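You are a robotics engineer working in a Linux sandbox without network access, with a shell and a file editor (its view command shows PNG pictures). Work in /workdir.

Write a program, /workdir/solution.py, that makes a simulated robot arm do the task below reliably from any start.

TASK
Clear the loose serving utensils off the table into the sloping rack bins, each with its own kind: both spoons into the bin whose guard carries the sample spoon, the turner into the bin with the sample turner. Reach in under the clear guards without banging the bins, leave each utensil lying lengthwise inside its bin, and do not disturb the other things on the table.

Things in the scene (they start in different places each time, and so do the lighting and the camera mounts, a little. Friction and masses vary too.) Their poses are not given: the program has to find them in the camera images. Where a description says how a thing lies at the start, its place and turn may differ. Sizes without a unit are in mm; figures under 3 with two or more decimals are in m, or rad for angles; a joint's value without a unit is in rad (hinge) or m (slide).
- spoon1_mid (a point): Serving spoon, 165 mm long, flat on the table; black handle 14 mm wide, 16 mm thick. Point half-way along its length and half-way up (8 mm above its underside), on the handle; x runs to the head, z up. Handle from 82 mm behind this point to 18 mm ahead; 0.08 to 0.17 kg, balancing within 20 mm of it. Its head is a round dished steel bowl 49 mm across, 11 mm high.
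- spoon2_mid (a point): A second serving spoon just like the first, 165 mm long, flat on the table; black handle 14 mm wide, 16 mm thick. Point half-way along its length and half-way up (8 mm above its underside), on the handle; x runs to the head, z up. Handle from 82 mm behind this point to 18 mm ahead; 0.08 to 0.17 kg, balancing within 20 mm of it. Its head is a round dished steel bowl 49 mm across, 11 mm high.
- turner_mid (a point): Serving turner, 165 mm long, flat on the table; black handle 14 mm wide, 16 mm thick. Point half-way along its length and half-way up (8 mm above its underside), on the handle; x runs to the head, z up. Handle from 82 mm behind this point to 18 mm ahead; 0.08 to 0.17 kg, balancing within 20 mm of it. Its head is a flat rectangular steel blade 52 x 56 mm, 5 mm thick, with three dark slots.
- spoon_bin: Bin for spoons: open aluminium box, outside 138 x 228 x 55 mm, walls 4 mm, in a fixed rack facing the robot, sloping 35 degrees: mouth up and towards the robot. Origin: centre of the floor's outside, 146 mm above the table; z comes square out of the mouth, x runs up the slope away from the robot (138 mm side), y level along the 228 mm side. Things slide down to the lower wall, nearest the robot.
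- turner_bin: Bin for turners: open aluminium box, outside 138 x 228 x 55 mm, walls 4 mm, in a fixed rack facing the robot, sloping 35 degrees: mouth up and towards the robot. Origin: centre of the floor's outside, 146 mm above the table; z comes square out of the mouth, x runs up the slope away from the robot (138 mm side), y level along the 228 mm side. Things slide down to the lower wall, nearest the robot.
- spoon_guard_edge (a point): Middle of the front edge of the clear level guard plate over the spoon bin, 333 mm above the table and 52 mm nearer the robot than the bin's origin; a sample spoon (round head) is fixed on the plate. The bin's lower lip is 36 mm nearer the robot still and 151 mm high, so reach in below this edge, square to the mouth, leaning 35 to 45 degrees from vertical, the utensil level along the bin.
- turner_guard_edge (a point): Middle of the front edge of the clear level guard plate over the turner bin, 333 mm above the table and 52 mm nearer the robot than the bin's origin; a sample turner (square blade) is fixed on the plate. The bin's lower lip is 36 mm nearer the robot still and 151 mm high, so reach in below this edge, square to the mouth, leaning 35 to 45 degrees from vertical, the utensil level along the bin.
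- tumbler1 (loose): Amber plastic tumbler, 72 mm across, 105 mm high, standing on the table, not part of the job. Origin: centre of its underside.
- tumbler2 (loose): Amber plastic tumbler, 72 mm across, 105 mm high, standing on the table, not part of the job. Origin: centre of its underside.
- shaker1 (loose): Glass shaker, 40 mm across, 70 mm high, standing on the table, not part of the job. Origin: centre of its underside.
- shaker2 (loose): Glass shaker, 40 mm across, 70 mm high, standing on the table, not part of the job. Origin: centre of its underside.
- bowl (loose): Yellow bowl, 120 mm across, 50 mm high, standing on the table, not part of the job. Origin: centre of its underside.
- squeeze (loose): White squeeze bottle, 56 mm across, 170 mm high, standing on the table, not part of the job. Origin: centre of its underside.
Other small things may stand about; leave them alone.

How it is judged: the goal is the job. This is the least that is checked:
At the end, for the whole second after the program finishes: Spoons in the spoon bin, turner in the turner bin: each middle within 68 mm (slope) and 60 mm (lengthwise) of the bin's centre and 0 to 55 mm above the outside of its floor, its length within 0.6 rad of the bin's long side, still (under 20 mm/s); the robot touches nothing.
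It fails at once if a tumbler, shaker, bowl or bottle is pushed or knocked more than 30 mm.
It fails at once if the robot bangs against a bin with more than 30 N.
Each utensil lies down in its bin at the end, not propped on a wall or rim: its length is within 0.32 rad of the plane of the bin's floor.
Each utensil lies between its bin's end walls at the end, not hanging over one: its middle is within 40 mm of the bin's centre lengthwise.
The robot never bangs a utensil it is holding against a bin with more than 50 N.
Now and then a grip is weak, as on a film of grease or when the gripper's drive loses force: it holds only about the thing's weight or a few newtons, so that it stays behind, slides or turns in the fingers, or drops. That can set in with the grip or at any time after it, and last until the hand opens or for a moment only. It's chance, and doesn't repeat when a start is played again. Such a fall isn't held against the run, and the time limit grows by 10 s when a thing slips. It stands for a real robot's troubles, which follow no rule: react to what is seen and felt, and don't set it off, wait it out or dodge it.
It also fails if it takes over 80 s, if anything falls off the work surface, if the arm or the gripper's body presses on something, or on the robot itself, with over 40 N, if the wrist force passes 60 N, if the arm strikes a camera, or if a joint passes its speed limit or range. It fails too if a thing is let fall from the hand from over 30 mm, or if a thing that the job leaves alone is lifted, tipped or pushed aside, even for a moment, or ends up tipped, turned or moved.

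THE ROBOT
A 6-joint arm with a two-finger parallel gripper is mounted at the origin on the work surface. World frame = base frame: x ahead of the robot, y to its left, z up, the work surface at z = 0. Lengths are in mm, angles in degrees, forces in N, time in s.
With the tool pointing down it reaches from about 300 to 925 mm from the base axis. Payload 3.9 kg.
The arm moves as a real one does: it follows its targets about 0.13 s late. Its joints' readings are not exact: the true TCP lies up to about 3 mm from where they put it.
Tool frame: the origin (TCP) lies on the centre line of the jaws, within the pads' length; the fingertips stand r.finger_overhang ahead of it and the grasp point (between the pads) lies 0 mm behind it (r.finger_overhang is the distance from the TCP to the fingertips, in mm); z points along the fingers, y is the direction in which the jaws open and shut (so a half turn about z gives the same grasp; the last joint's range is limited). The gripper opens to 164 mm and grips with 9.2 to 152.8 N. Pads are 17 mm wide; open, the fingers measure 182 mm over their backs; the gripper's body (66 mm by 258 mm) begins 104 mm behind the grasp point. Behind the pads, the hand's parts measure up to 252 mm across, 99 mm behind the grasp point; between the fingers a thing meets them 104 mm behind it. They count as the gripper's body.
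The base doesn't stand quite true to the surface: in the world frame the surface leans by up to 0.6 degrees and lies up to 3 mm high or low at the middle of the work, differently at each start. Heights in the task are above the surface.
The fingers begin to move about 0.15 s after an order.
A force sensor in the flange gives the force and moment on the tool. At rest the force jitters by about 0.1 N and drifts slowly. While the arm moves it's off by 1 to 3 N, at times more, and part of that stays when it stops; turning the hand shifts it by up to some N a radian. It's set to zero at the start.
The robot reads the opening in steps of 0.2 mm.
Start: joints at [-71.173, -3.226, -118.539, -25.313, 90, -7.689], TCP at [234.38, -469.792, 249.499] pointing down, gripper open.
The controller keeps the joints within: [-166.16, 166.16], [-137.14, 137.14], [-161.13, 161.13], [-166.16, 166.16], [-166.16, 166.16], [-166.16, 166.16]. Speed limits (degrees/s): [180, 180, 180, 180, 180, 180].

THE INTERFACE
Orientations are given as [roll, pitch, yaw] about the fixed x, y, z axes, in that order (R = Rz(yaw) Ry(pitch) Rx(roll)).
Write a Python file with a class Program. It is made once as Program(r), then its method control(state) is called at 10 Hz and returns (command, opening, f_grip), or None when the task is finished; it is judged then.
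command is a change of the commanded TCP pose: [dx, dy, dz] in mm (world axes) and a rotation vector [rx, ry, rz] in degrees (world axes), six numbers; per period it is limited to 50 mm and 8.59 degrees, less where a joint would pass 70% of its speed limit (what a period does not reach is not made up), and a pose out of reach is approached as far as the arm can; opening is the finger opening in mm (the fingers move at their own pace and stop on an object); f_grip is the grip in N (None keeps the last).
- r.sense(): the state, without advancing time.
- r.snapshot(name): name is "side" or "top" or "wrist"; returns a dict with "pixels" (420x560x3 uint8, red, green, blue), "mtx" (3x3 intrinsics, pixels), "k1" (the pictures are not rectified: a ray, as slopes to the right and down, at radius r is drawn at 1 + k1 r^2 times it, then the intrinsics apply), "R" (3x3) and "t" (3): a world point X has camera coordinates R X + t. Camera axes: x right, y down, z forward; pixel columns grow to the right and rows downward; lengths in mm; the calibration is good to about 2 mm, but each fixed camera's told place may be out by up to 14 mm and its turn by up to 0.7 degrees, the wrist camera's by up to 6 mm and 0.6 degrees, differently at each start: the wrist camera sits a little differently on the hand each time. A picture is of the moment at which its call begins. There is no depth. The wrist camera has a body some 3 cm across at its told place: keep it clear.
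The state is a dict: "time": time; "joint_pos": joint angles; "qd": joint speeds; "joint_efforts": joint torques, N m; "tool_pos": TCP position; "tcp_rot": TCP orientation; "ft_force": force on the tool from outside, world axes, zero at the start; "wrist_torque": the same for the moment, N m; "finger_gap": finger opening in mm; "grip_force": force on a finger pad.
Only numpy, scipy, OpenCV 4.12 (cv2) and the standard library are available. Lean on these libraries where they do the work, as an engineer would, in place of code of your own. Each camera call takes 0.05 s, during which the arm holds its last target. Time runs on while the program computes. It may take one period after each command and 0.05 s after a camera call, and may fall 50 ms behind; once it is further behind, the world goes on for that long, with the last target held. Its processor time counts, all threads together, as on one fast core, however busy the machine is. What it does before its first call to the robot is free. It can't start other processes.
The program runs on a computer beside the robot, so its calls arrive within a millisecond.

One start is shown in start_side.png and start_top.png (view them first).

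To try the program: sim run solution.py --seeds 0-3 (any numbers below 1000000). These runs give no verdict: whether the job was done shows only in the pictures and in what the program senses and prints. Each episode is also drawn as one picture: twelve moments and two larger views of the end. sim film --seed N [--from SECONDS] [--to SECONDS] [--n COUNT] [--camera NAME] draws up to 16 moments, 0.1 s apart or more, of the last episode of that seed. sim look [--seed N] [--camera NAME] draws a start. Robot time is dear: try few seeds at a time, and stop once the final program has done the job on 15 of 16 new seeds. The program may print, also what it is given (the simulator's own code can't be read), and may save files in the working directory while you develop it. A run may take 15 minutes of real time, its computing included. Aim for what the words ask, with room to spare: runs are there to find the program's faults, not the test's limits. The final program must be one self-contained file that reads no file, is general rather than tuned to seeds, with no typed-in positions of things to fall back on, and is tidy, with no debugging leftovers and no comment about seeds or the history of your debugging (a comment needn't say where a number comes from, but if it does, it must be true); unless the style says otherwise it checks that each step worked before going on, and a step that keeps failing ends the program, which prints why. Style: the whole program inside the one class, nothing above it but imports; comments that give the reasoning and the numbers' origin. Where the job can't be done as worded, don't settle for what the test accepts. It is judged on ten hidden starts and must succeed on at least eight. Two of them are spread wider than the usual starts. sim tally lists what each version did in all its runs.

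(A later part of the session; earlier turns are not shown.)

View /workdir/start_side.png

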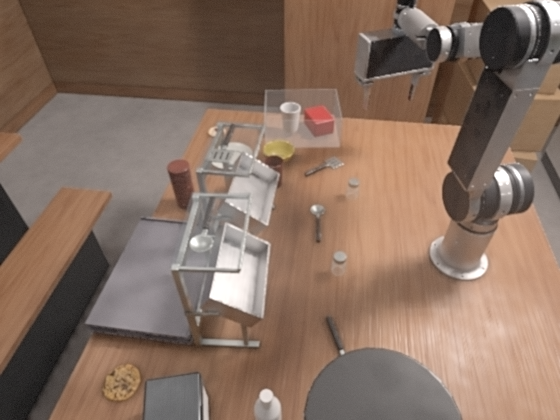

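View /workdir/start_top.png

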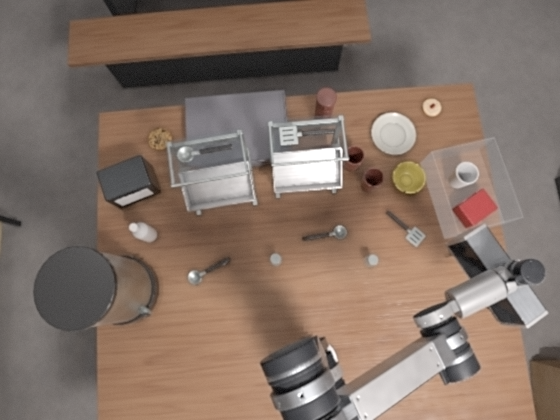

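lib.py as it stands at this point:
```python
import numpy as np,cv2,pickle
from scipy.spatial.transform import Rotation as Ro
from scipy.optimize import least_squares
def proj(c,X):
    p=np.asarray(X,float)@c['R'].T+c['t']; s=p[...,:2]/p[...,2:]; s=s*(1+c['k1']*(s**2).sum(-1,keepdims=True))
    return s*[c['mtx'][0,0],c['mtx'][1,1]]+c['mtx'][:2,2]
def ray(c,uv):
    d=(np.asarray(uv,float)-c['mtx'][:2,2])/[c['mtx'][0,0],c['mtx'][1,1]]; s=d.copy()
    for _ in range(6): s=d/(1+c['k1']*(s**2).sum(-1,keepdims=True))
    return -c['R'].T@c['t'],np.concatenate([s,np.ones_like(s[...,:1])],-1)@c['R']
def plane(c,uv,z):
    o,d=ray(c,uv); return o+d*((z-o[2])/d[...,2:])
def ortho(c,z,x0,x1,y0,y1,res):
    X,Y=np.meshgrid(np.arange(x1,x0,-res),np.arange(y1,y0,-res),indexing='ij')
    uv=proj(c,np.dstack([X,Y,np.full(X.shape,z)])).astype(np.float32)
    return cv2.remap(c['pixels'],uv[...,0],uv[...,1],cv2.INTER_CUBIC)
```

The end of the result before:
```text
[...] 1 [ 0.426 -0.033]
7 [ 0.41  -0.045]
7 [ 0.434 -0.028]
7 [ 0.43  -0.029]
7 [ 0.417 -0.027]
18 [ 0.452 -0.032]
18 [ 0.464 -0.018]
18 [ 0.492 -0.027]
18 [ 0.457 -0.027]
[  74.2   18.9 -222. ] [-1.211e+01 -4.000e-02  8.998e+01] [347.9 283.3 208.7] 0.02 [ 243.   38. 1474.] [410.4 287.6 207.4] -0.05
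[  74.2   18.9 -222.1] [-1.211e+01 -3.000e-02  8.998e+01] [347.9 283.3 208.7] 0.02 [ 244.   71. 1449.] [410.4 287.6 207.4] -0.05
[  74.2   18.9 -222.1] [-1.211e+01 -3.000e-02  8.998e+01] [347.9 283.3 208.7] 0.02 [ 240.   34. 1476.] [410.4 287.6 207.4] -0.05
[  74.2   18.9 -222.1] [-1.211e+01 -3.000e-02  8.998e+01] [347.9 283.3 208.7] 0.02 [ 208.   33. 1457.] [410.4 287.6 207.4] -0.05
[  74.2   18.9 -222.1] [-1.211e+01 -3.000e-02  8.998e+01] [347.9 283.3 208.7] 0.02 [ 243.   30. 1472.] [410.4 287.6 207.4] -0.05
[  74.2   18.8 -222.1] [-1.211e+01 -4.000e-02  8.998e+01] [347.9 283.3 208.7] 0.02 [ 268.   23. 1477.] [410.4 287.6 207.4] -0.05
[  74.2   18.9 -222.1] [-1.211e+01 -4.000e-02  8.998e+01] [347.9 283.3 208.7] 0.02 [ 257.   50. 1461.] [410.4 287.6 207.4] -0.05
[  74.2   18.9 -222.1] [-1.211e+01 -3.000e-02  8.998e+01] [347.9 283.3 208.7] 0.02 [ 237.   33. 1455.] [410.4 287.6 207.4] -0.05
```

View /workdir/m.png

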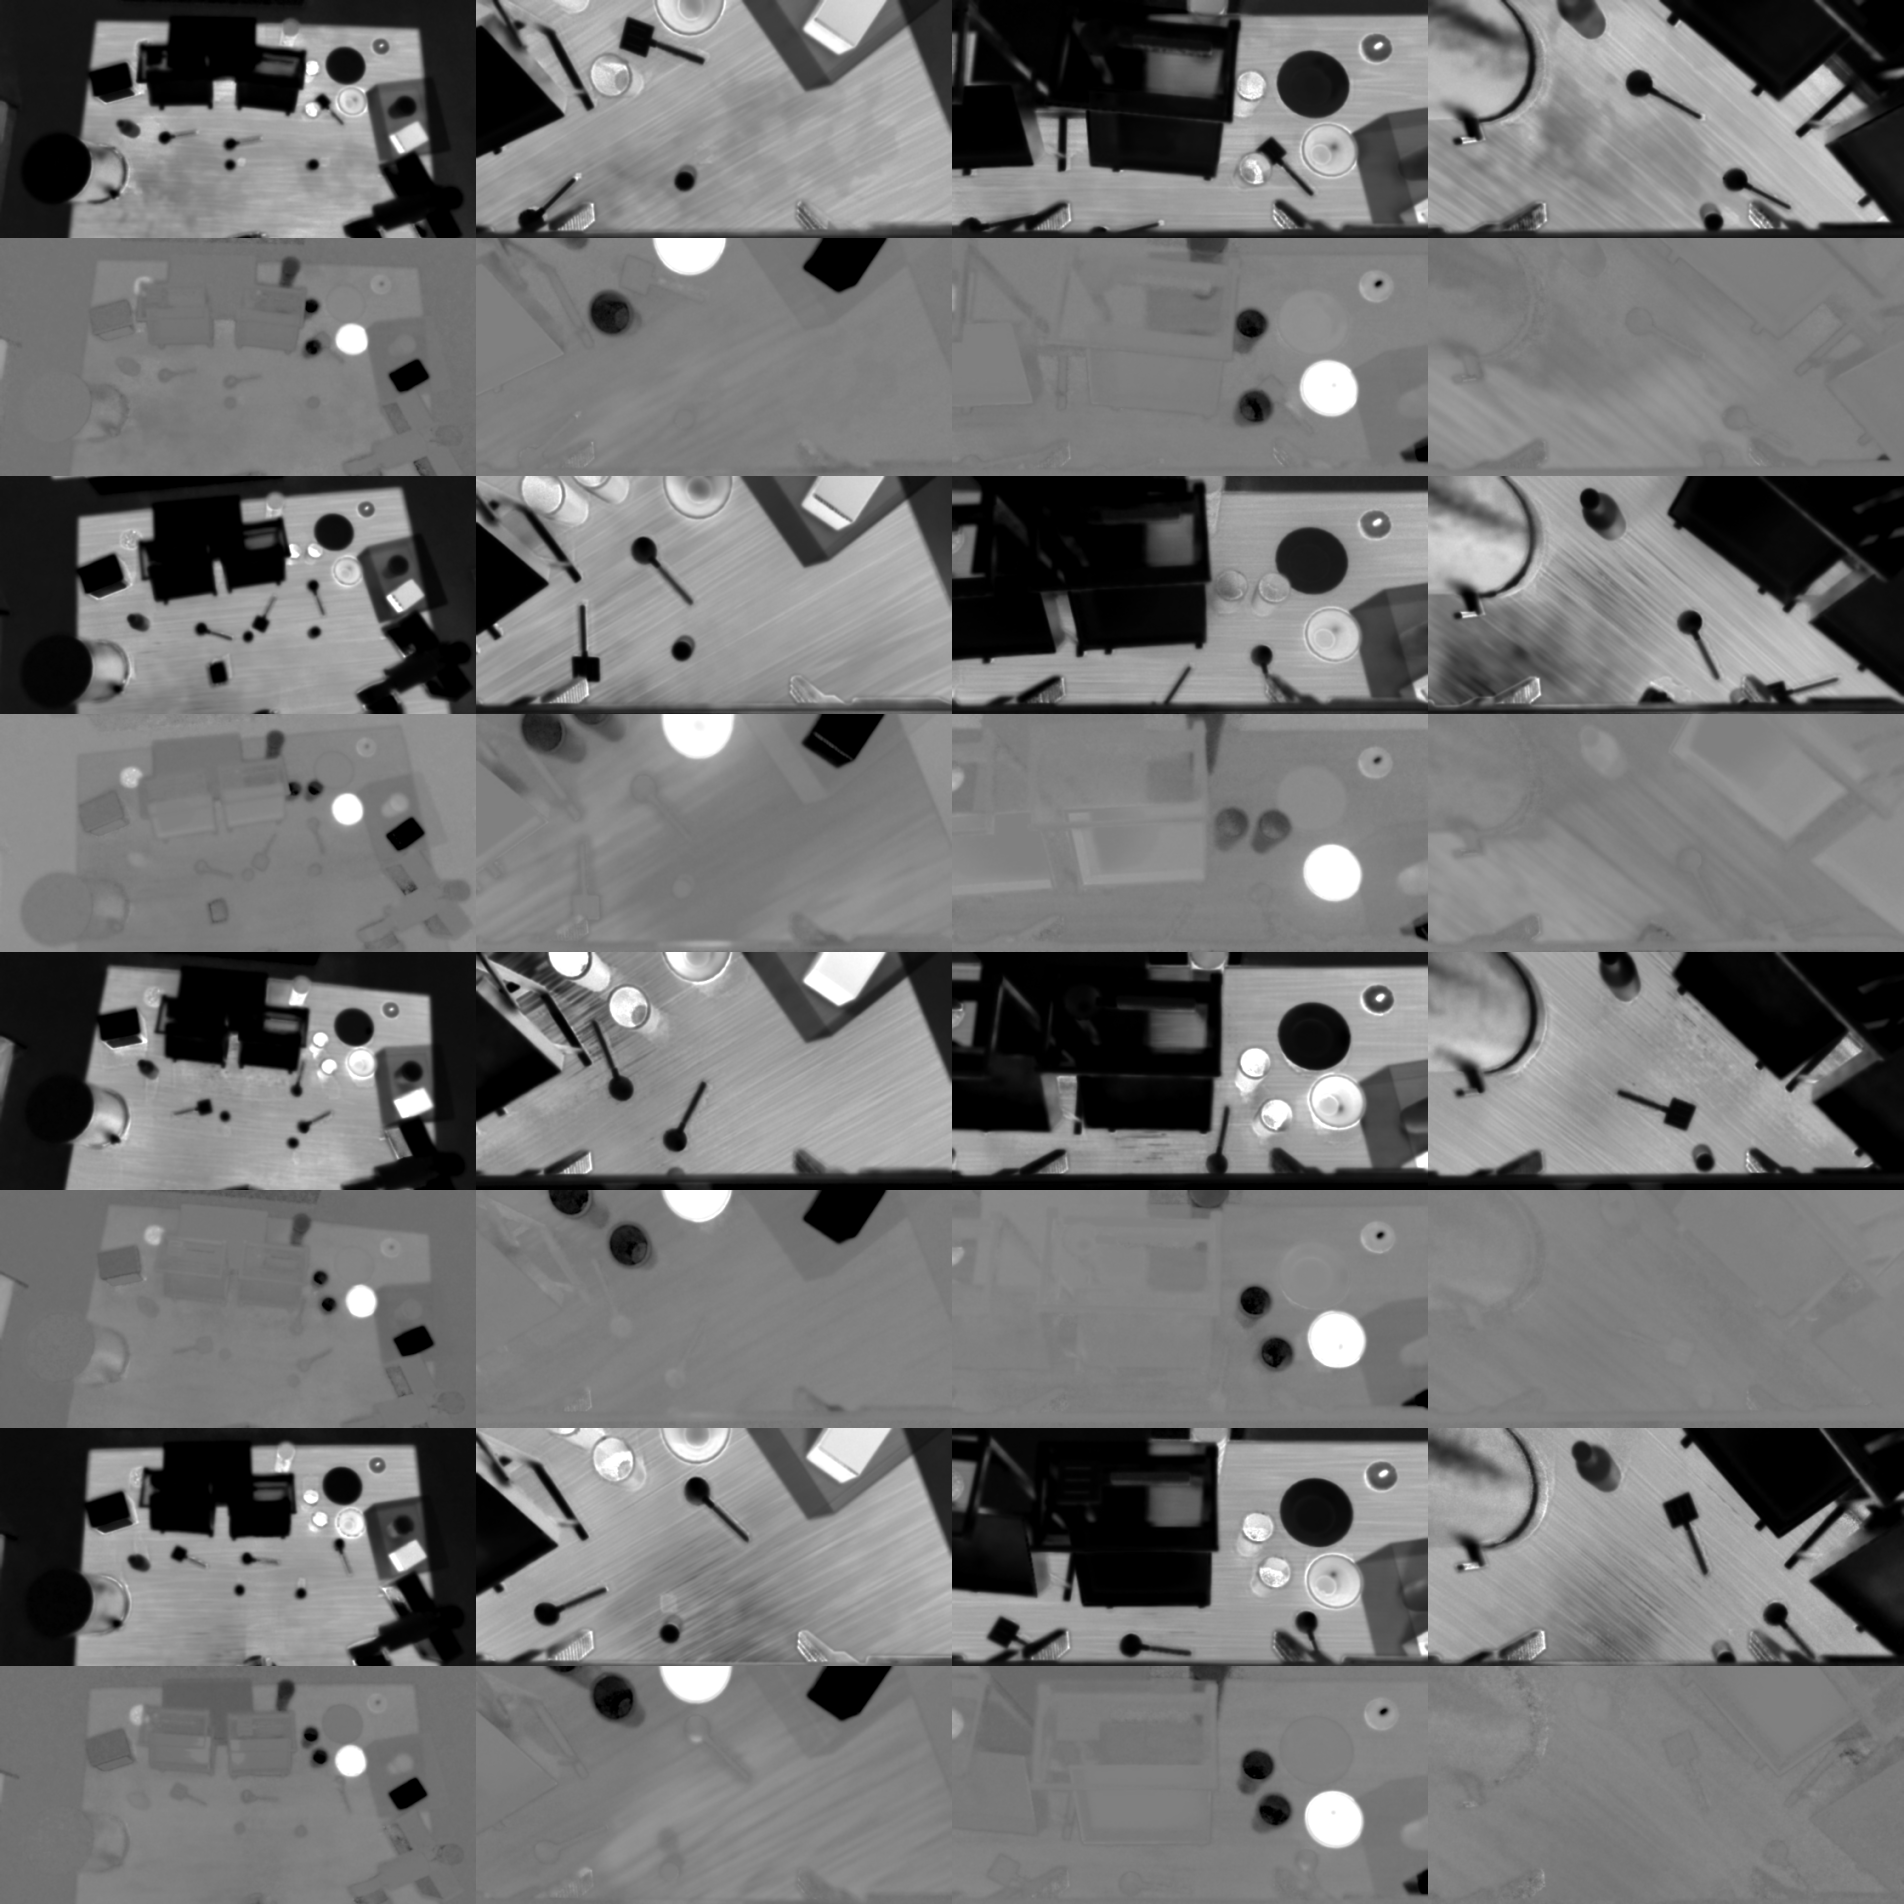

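```bash
cd /workdir; cat > t3.py <<'E'
from lib import *
import time
from scipy import ndimage as ni
Rb=Ro.from_euler('y',-35,degrees=True).as_matrix()
B=lambda *p: Rb@np.array(p,float)+[0,0,146]
def rack_edges():
    E=[]
    for a,b in ((69,114),(65,110)):
        c=[B(-a,-b,55),B(-a,b,55),B(a,b,55),B(a,-b,55)]
        E+=[(c[i],c[(i+1)%4]) for i in range(4)]
    E+=[((-52,-114,330),(-52,114,330)),((-44,-104,338),(-44,104,338))]
    for y in (-114,-104,104,114): E.append(((-44,y,337),(70,y,337)))
    return np.array(E,float)
def sample(E,step):
    P=[];T=[];I=[]
    for i,(a,b) in enumerate(E):
        n=max(int(np.linalg.norm(b-a)/step),2); u=(np.arange(n)+.5)/n
        P.append(a+u[:,None]*(b-a)); T.append(np.tile((b-a)/np.linalg.norm(b-a),(n,1))); I+=[i]*n
    return np.vstack(P),np.vstack(T),np.array(I)
P,T,I=sample(rack_edges(),8)
def prep(c,name):
    v=dict(c); v['name']=name
    im=np.log(cv2.GaussianBlur(c['pixels'].astype(np.float32),(0,0),.6)+15)
    f=np.dstack([im.mean(2),1.5*(im[...,0]-im[...,2])])
    v['gx']=cv2.Sobel(f,-1,1,0,scale=1/8); v['gy']=cv2.Sobel(f,-1,0,1,scale=1/8)
    if name=='wrist': v['gx'][240:]=0; v['gy'][240:]=0
    return v
def cam(v,d):
    dR=cv2.Rodrigues(d[:3]/500)[0]; return dict(v,R=dR@v['R'],t=dR@v['t']+d[3:])
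def place(r,pl,X):
    c,s=np.cos(r[2]/150),np.sin(r[2]/150)
    Y=X@np.array([[c,s,0],[-s,c,0],[0,0,1]])+[r[0],r[1],0]
    tx,ty=pl[1]/300,pl[2]/300
    return Y+np.c_[-tx*Y[:,2],-ty*Y[:,2],pl[0]+tx*(Y[:,0]-550)+ty*Y[:,1]]
def coarse(views):
    res=4;x0,x1,y0,y1=400,900,-450,650
    xs=np.arange(x0,x1,res);ys=np.arange(y0,y1,res);X,Y=np.meshgrid(xs,ys,indexing='ij')
    lines=[(151.5,0,(-88,-114),(-88,114)),(230.6,0,(25,-114),(25,114)),(335,0,(-50,-114),(-50,114)),(335,1,(-50,-110),(85,-110)),(335,1,(-50,110),(85,110)),
      (171,1,(-88,113),(-32,113)),(171,1,(-88,-113),(-32,-113)),(211,1,(-32,113),(25,113)),(211,1,(-32,-113),(25,-113))]
    G={}
    for z,ax,_,_ in lines:
        if (z,ax) in G: continue
        acc=0;n=0
        for v in views:
            W=np.dstack([X,Y,np.full(X.shape,z)]);uv=proj(v,W).astype(np.float32)
            t=np.gradient(uv,axis=1-ax); t/=np.linalg.norm(t,axis=2,keepdims=True)
            gx=cv2.remap(v['gx'],uv,None,1);gy=cv2.remap(v['gy'],uv,None,1)
            a=np.linalg.norm(gx*t[...,1:]-gy*t[...,:1],axis=2);b=np.linalg.norm(gx*t[...,:1]+gy*t[...,1:],axis=2)
            acc=acc+np.clip((a-b)/.06,-1,1); n=n+(a>0)
        G[z,ax]=cv2.GaussianBlur((acc/np.maximum(n,1)).astype(np.float32),(0,0),.8)
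    best=[]
    yaws=np.radians(np.arange(-18,19,2))
    for yaw in yaws:
        K={k:np.zeros((81,81),np.float32) for k in G}
        Rz=np.array([[np.cos(yaw),np.sin(yaw)],[-np.sin(yaw),np.cos(yaw)]])
        for z,ax,a,b in lines:
            a,b=[tuple(np.round((np.array(p)@Rz/res+40)[::-1]).astype(int).tolist()) for p in (a,b)]
            cv2.line(K[z,ax],a,b,1)
        best.append(sum(cv2.filter2D(G[k],-1,K[k],borderType=0) for k in G))
    S=np.array(best);out=[]
    for _ in range(3):
        k,i,j=np.unravel_index(S.argmax(),S.shape); out.append([xs[i],ys[j],yaws[k]*150,S.max()]); S[:,:,max(j-55,0):j+55]=-1e3
    return np.array(out)
def match(v,X,Tn,w):
    uv=proj(v,X);t=proj(v,X+Tn)-uv;t/=np.linalg.norm(t,axis=1,keepdims=True);n=np.c_[-t[:,1],t[:,0]]
    o=np.arange(-w,w+.01,.25);q=(uv[:,None]+o[:,None]*n[:,None]).astype(np.float32)
    g=np.linalg.norm(cv2.remap(v['gx'],q,None,cv2.INTER_CUBIC)*n[:,None,:1]+cv2.remap(v['gy'],q,None,cv2.INTER_CUBIC)*n[:,None,1:],axis=2)
    pk=(g[:,1:-1]>=g[:,2:])&(g[:,1:-1]>g[:,:-2])
    sc=pk*np.minimum(g[:,1:-1],.1)*np.exp(-.5*(o[1:-1]/(w*.5))**2)
    k=sc.argmax(1)+1;gg=g[np.arange(len(k)),k]
    return n,(uv*n).sum(1)+o[k],np.clip(gg/.06,0,1)*(sc.max(1)>0)*(gg>.012)
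def fit(views,p):
    p0=p.copy();sig=np.r_[[3.5]*3,[3.5]*3,[4]*3,[9]*3,2,2,2,[100]*6];p0[:15]=0
    def pts(p,v,k): return cam(v,p[:6] if v['name']=='wrist' else p[6:12]),place(p[15+3*k:18+3*k],p[12:15],P)
    for w in (7,7,5,5,3,3,2,2,2):
        M=[]
        for v in views:
            for k in (0,1):
                c,X=pts(p,v,k);M.append((v,k)+match(c,X,place(p[15+3*k:18+3*k],p[12:15],P+T)-X,w))
        f=lambda p:np.concatenate([(proj(*pts(p,v,k))*n).sum(1)-d for v,k,n,d,_ in M])
        r=f(p);J=np.array([(f(p+e*.1)-r)/.1 for e in np.eye(len(p))]).T
        wt0=np.concatenate([m[4] for m in M])*.15;d=np.zeros(len(p))
        for _ in range(3):
            wt=wt0/(1+((r+J@d)/(w*.3))**2)
            H=J.T@(J*wt[:,None])+np.diag(sig**-2.);d=-np.linalg.solve(H,J.T@(wt*r)+(p-p0)/sig**2)
        p=p+d
    return p,r,wt0,M,np.sqrt(np.diag(np.linalg.inv(H)))
if __name__=='__main__':
  rows=[];A=[];out={}
  for s in (0,1,5,7,10,15,18,23):
    log,sh=pickle.load(open(f'data/sv{s}.pkl','rb'))
    V=[prep(x[1]['wrist'],'wrist') for x in sh[1:]];top=prep(sh[0][1]['top'],'top')
    t0=time.time();cw=coarse([V[1],V[3]]);ct=coarse([top]);t1=time.time()
    print(s,cw.round().tolist(),ct.round().tolist())
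    cw=cw[:2][cw[:2,1].argsort()];ct=ct[:2][ct[:2,1].argsort()]
    p=np.r_[np.zeros(15),cw[0,:3],cw[1,:3]]; p[9:12]=top['R']@np.r_[(ct-cw)[:,:2].mean(0),0]
    p,r,wt,M,sd=fit(V+[top],p);print(p.round(1),np.median(abs(r[wt>.05])).round(2),t1-t0,time.time()-t1)
    A.append((r,wt,np.tile(I,len(M))));out[s]=p
    ims=[]
    for v in (V[1],V[3]):
        im=cv2.resize(v['pixels'][:280],None,fx=1.7,fy=1.7)
        for k in (0,1):
            for q in proj(cam(v,p[:6]),place(p[15+3*k:18+3*k],p[12:15],P)): cv2.circle(im,tuple(np.round((q+.5)*1.7-.5).astype(int).tolist()),1,(255,0,0),-1)
        ims.append(im)
    rows.append(np.hstack(ims))
  print(sd.round(1));pickle.dump(out,open('data/cal.pkl','wb'))
  r,wt,II=map(np.concatenate,zip(*A))
  for i in range(I.max()+1): m=(II==i)&(wt>.07);print(i,m.sum(),np.percentile(r[m],[25,50,75]).round(2))
  cv2.imwrite('m.png',np.vstack(rows[:4])[...,::-1])
E
python3 t3.py
```

View /workdir/m.png

```text
0 [[648.0, -34.0, -16.0, 180.0], [656.0, 310.0, 5.0, 170.0], [668.0, 530.0, 10.0, 71.0]] [[664.0, 302.0, 0.0, 214.0], [656.0, -42.0, -16.0, 200.0], [700.0, 534.0, 0.0, 94.0]]
[ 4.000e-01 -2.500e+00  8.000e-01  1.400e+00  1.800e+00 -7.000e-01
  3.000e-01  6.000e-01  4.300e+00  1.900e+00 -3.200e+00 -9.900e+00
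  1.400e+00 -1.000e-01  1.600e+00  6.486e+02 -3.510e+01 -1.390e+01
  6.553e+02  3.044e+02  7.400e+00] 0.5 0.4790472984313965 0.23994970321655273
1 [[652.0, -6.0, 10.0, 172.0], [632.0, 270.0, 10.0, 161.0], [572.0, 490.0, 26.0, 66.0]] [[624.0, 278.0, 10.0, 229.0], [640.0, 6.0, 10.0, 204.0], [572.0, 502.0, 5.0, 101.0]]
[-1.200e+00 -1.400e+00  1.800e+00 -2.100e+00 -3.000e-01  6.000e-01
 -2.400e+00 -1.900e+00  8.000e-01 -6.600e+00  4.900e+00  1.700e+00
 -4.000e-01 -1.100e+00  1.200e+00  6.517e+02 -5.800e+00  1.010e+01
  6.309e+02  2.676e+02  1.090e+01] 0.5 0.5000255107879639 0.2526209354400635
5 [[660.0, -14.0, -16.0, 170.0], [632.0, 278.0, -10.0, 160.0], [792.0, -282.0, -5.0, 68.0]] [[652.0, -14.0, -16.0, 208.0], [628.0, 270.0, -5.0, 187.0], [684.0, 526.0, 42.0, 100.0]]
[ 3.200e+00 -9.000e-01  5.800e+00  2.400e+00 -3.000e+00  1.200e+00
 -1.400e+00  1.200e+00  2.000e+00  3.100e+00 -5.000e-01  1.600e+00
 -1.500e+00 -3.000e-01  2.300e+00  6.566e+02 -7.800e+00 -1.320e+01
  6.258e+02  2.809e+02 -6.300e+00] 0.5 0.4767169952392578 0.25079917907714844
7 [[636.0, 270.0, 0.0, 180.0], [636.0, -22.0, -5.0, 178.0], [788.0, -278.0, -10.0, 77.0]] [[636.0, -22.0, 0.0, 201.0], [632.0, 262.0, 0.0, 198.0], [856.0, 490.0, 42.0, 86.0]]
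[ 1.300e+00  4.000e-01  1.300e+00 -1.200e+00  2.900e+00 -1.300e+00
 -1.900e+00  5.000e-01 -6.000e-01  2.000e+00 -2.800e+00  1.000e-01
  1.000e-01  1.400e+00  1.100e+00  6.401e+02 -1.930e+01 -3.200e+00
  6.380e+02  2.689e+02 -3.600e+00] 0.25 0.48682308197021484 0.22756052017211914
10 [[664.0, -34.0, -10.0, 173.0], [644.0, 274.0, 10.0, 166.0], [780.0, -270.0, 0.0, 79.0]] [[640.0, 270.0, 10.0, 229.0], [656.0, -34.0, -10.0, 217.0], [860.0, 490.0, 21.0, 86.0]]
[-4.000e-01 -1.700e+00  1.900e+00 -2.800e+00  5.000e-01  4.000e+00
 -2.000e+00 -2.000e-01  3.000e+00 -5.000e-01  1.000e+00 -3.000e-01
  3.000e-01 -1.000e+00  1.400e+00  6.634e+02 -3.650e+01 -9.600e+00
  6.446e+02  2.698e+02  1.000e+01] 0.5 0.4587695598602295 0.23969078063964844
15 [[644.0, 274.0, -5.0, 172.0], [648.0, -6.0, -16.0, 156.0], [664.0, 546.0, 42.0, 73.0]] [[644.0, 270.0, -5.0, 205.0], [652.0, -6.0, -10.0, 205.0], [684.0, 490.0, -21.0, 83.0]]
[ 4.000e-01 -2.000e+00  4.200e+00 -3.700e+00  1.600e+00 -2.200e+00
 -2.000e+00 -1.300e+00  9.000e-01  3.600e+00 -6.000e+00 -1.100e+00
 -1.400e+00 -1.000e-01  1.200e+00  6.509e+02 -6.900e+00 -1.300e+01
  6.452e+02  2.696e+02 -4.400e+00] 0.5 0.4868299961090088 0.23986124992370605
18 [[636.0, -14.0, 0.0, 169.0], [660.0, 290.0, -10.0, 164.0], [660.0, 514.0, -26.0, 71.0]] [[640.0, -10.0, 0.0, 224.0], [664.0, 294.0, -10.0, 224.0], [632.0, -234.0, -5.0, 106.0]]
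[ 1.900e+00 -1.800e+00  6.000e+00  3.100e+00  1.500e+00 -4.000e+00
  1.800e+00 -3.000e-01  7.000e-01 -8.000e-01 -6.000e-01  7.800e+00
  8.000e-01  1.500e+00 -0.000e+00  6.363e+02 -1.140e+01  2.700e+00
  6.590e+02  2.905e+02 -1.160e+01] 0.5 0.48822855949401855 0.23923087120056152
23 [[648.0, 302.0, -5.0, 185.0], [648.0, -18.0, -10.0, 174.0], [668.0, 526.0, -5.0, 72.0]] [[648.0, -26.0, -10.0, 216.0], [652.0, 294.0, -5.0, 194.0], [668.0, 518.0, -10.0, 92.0]]
[ 8.000e-01  1.500e+00  4.700e+00 -4.000e-01  4.900e+00 -3.900e+00
 -2.100e+00  1.100e+00  3.600e+00  8.400e+00 -2.700e+00  2.200e+00
  1.600e+00  6.000e-01 -8.000e-01  6.536e+02 -1.680e+01 -1.120e+01
  6.511e+02  3.040e+02 -8.200e+00] 0.5 0.4654107093811035 0.24322271347045898
[1.8 1.2 0.7 1.4 1.5 1.  2.3 2.4 1.7 6.1 5.7 4.1 1.  1.  0.7 1.2 1.1 0.5
 1.2 1.1 0.5]
0 2217 [0.   0.25 0.5 ]
1 807 [0.  0.5 1. ]
2 1268 [0.   0.25 0.75]
3 1135 [-0.25  0.    0.5 ]
4 1416 [-0.5  0.   1. ]
5 687 [-0.5   0.    0.25]
6 1044 [-0.25  0.    0.75]
7 790 [-0.5   0.    0.75]
8 1153 [-0.5  -0.25  0.  ]
9 978 [0.  0.5 1. ]
10 506 [-0.25  0.25  0.69]
11 382 [-0.75 -0.25  0.25]
12 442 [-0.75 -0.25  0.5 ]
13 442 [-0.25  0.    0.5 ]
```

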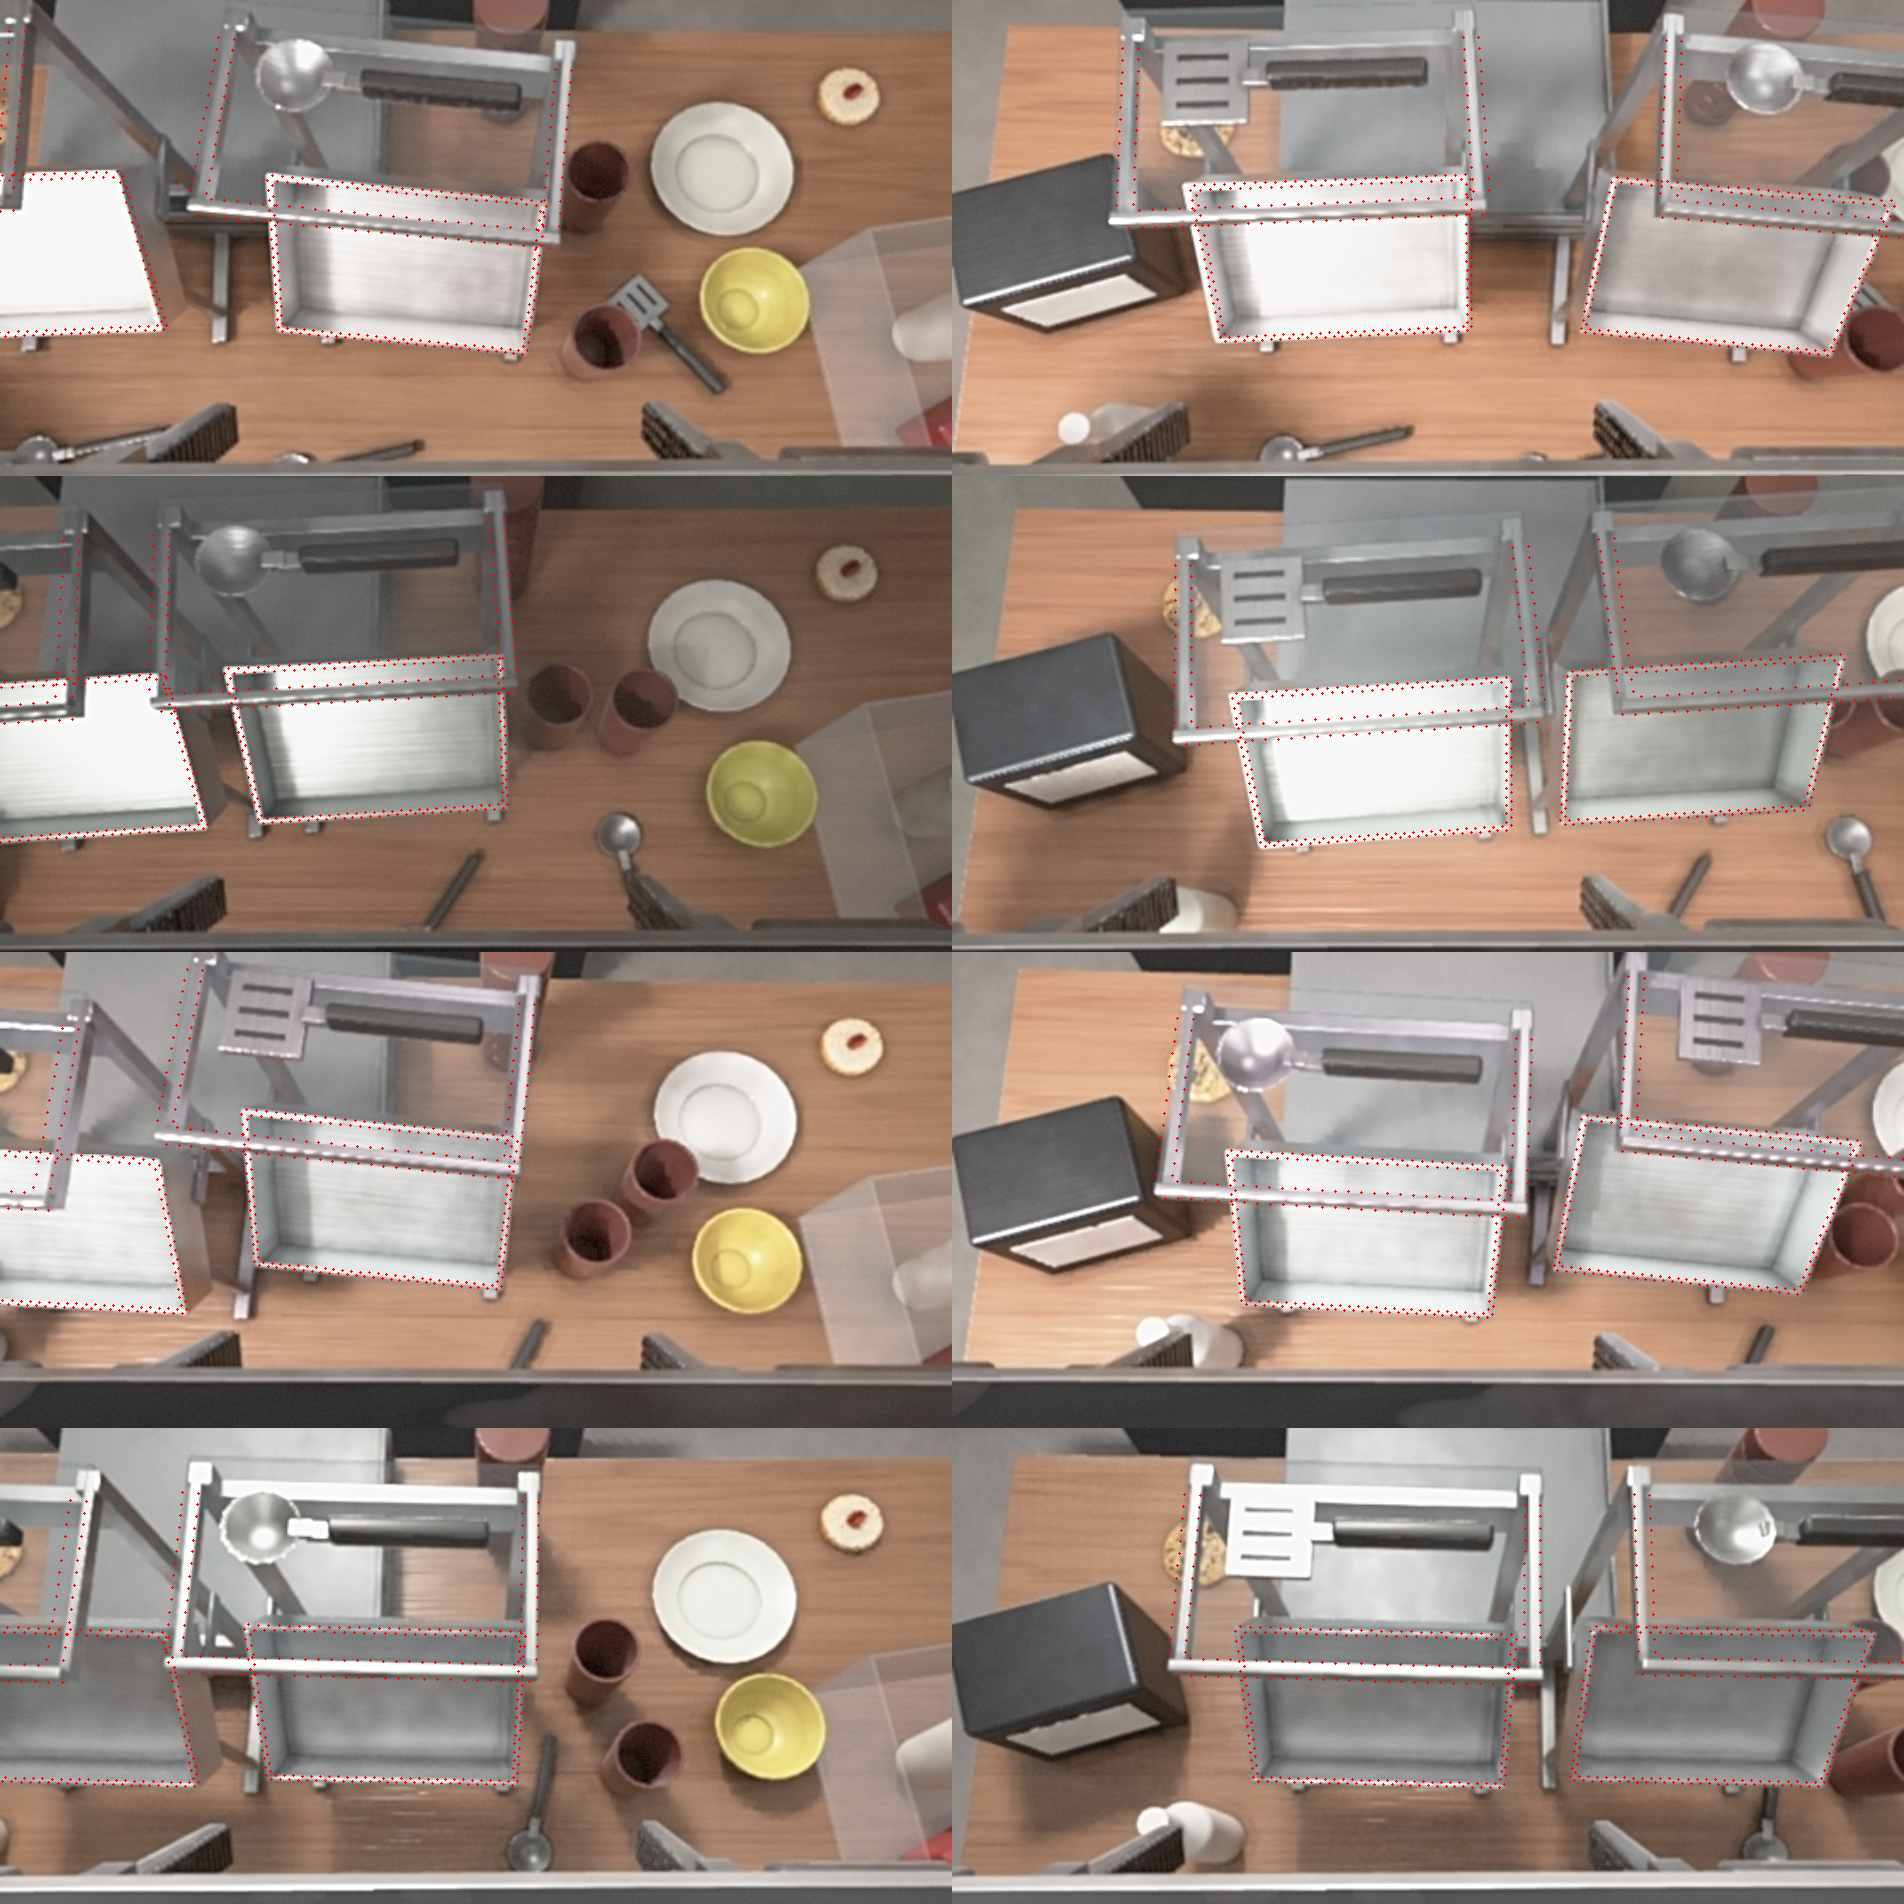

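```bash
cd /workdir; cat > t4.py <<'E'
from t3 import *
np.set_printoptions(suppress=True,linewidth=200)
cal=pickle.load(open('data/cal.pkl','rb'));t=[]
g=82
HE=np.array([[(8.5,g,11),(-8.5,g,11)],[(8.5,-g,11),(-8.5,-g,11)],[(8.5,g,11),(8.5,g+7,11)],[(8.5,-g,11),(8.5,-g-7,11)],[(8.5,g,11),(8.5,g,-30)],[(8.5,-g,11),(8.5,-g,-30)],[(-8.5,g,11),(-8.5,g,-30)],[(-8.5,-g,11),(-8.5,-g,-30)],[(33,-90,-104),(33,90,-104)],[(33,-90,-112),(33,90,-112)]],float)
HP,HT,HI=sample(HE,2)
for s,p in cal.items():
    log,sh=pickle.load(open(f'data/sv{s}.pkl','rb'));st,d=sh[0];c=d['wrist']
    R=Ro.from_euler('xyz',st['tcp_rot'],degrees=True).as_matrix()
    im=cv2.resize(c['pixels'],None,fx=5,fy=5,interpolation=cv2.INTER_CUBIC)
    for q in proj(cam(c,p[:6]),HP@R.T+st['tool_pos']): cv2.circle(im,tuple(np.round((q+.5)*5-.5).astype(int).tolist()),1,(255,0,0),-1)
    a=im[1100:1480];t.append(np.hstack([a[:,350:800],a[:,1780:2230]]))
cv2.imwrite('m2.png',np.hstack([np.vstack(t[:4]),np.vstack(t[4:])])[...,::-1])
# mean rectified guard
acc={}
for s,p in cal.items():
    log,sh=pickle.load(open(f'data/sv{s}.pkl','rb'))
    for j,(vi,k) in enumerate(((2,0),(4,1),(4,0))):
        X,Y=np.meshgrid(np.arange(110,-80,-.4),np.arange(130,-130,-.4),indexing='ij')
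        W=place(p[15+3*k:18+3*k],p[12:15],np.c_[X.ravel(),Y.ravel(),np.full(X.size,333)])
        c=sh[vi][1]['wrist'];uv=proj(cam(c,p[:6]),W).reshape(X.shape+(2,)).astype(np.float32)
        acc[j]=acc.get(j,0)+cv2.remap(c['pixels'],uv,None,2)/8
im=np.hstack([acc[j] for j in range(3)]).astype(np.uint8)
for x in range(100,-80,-10): cv2.line(im,(0,int((110-x)/.4)),(12,int((110-x)/.4)),(255,0,0)); cv2.putText(im,str(x),(14,int((110-x)/.4)+4),0,.35,(255,0,0))
for j in range(3):
  for y in range(120,-130,-10): u=int((130-y)/.4)+650*j;cv2.line(im,(u,0),(u,12 if y%50 else 25),(255,0,0))
cv2.imwrite('m.png',im[...,::-1])
E
python3 t4.py
```

View /workdir/m.png

View /workdir/m2.png

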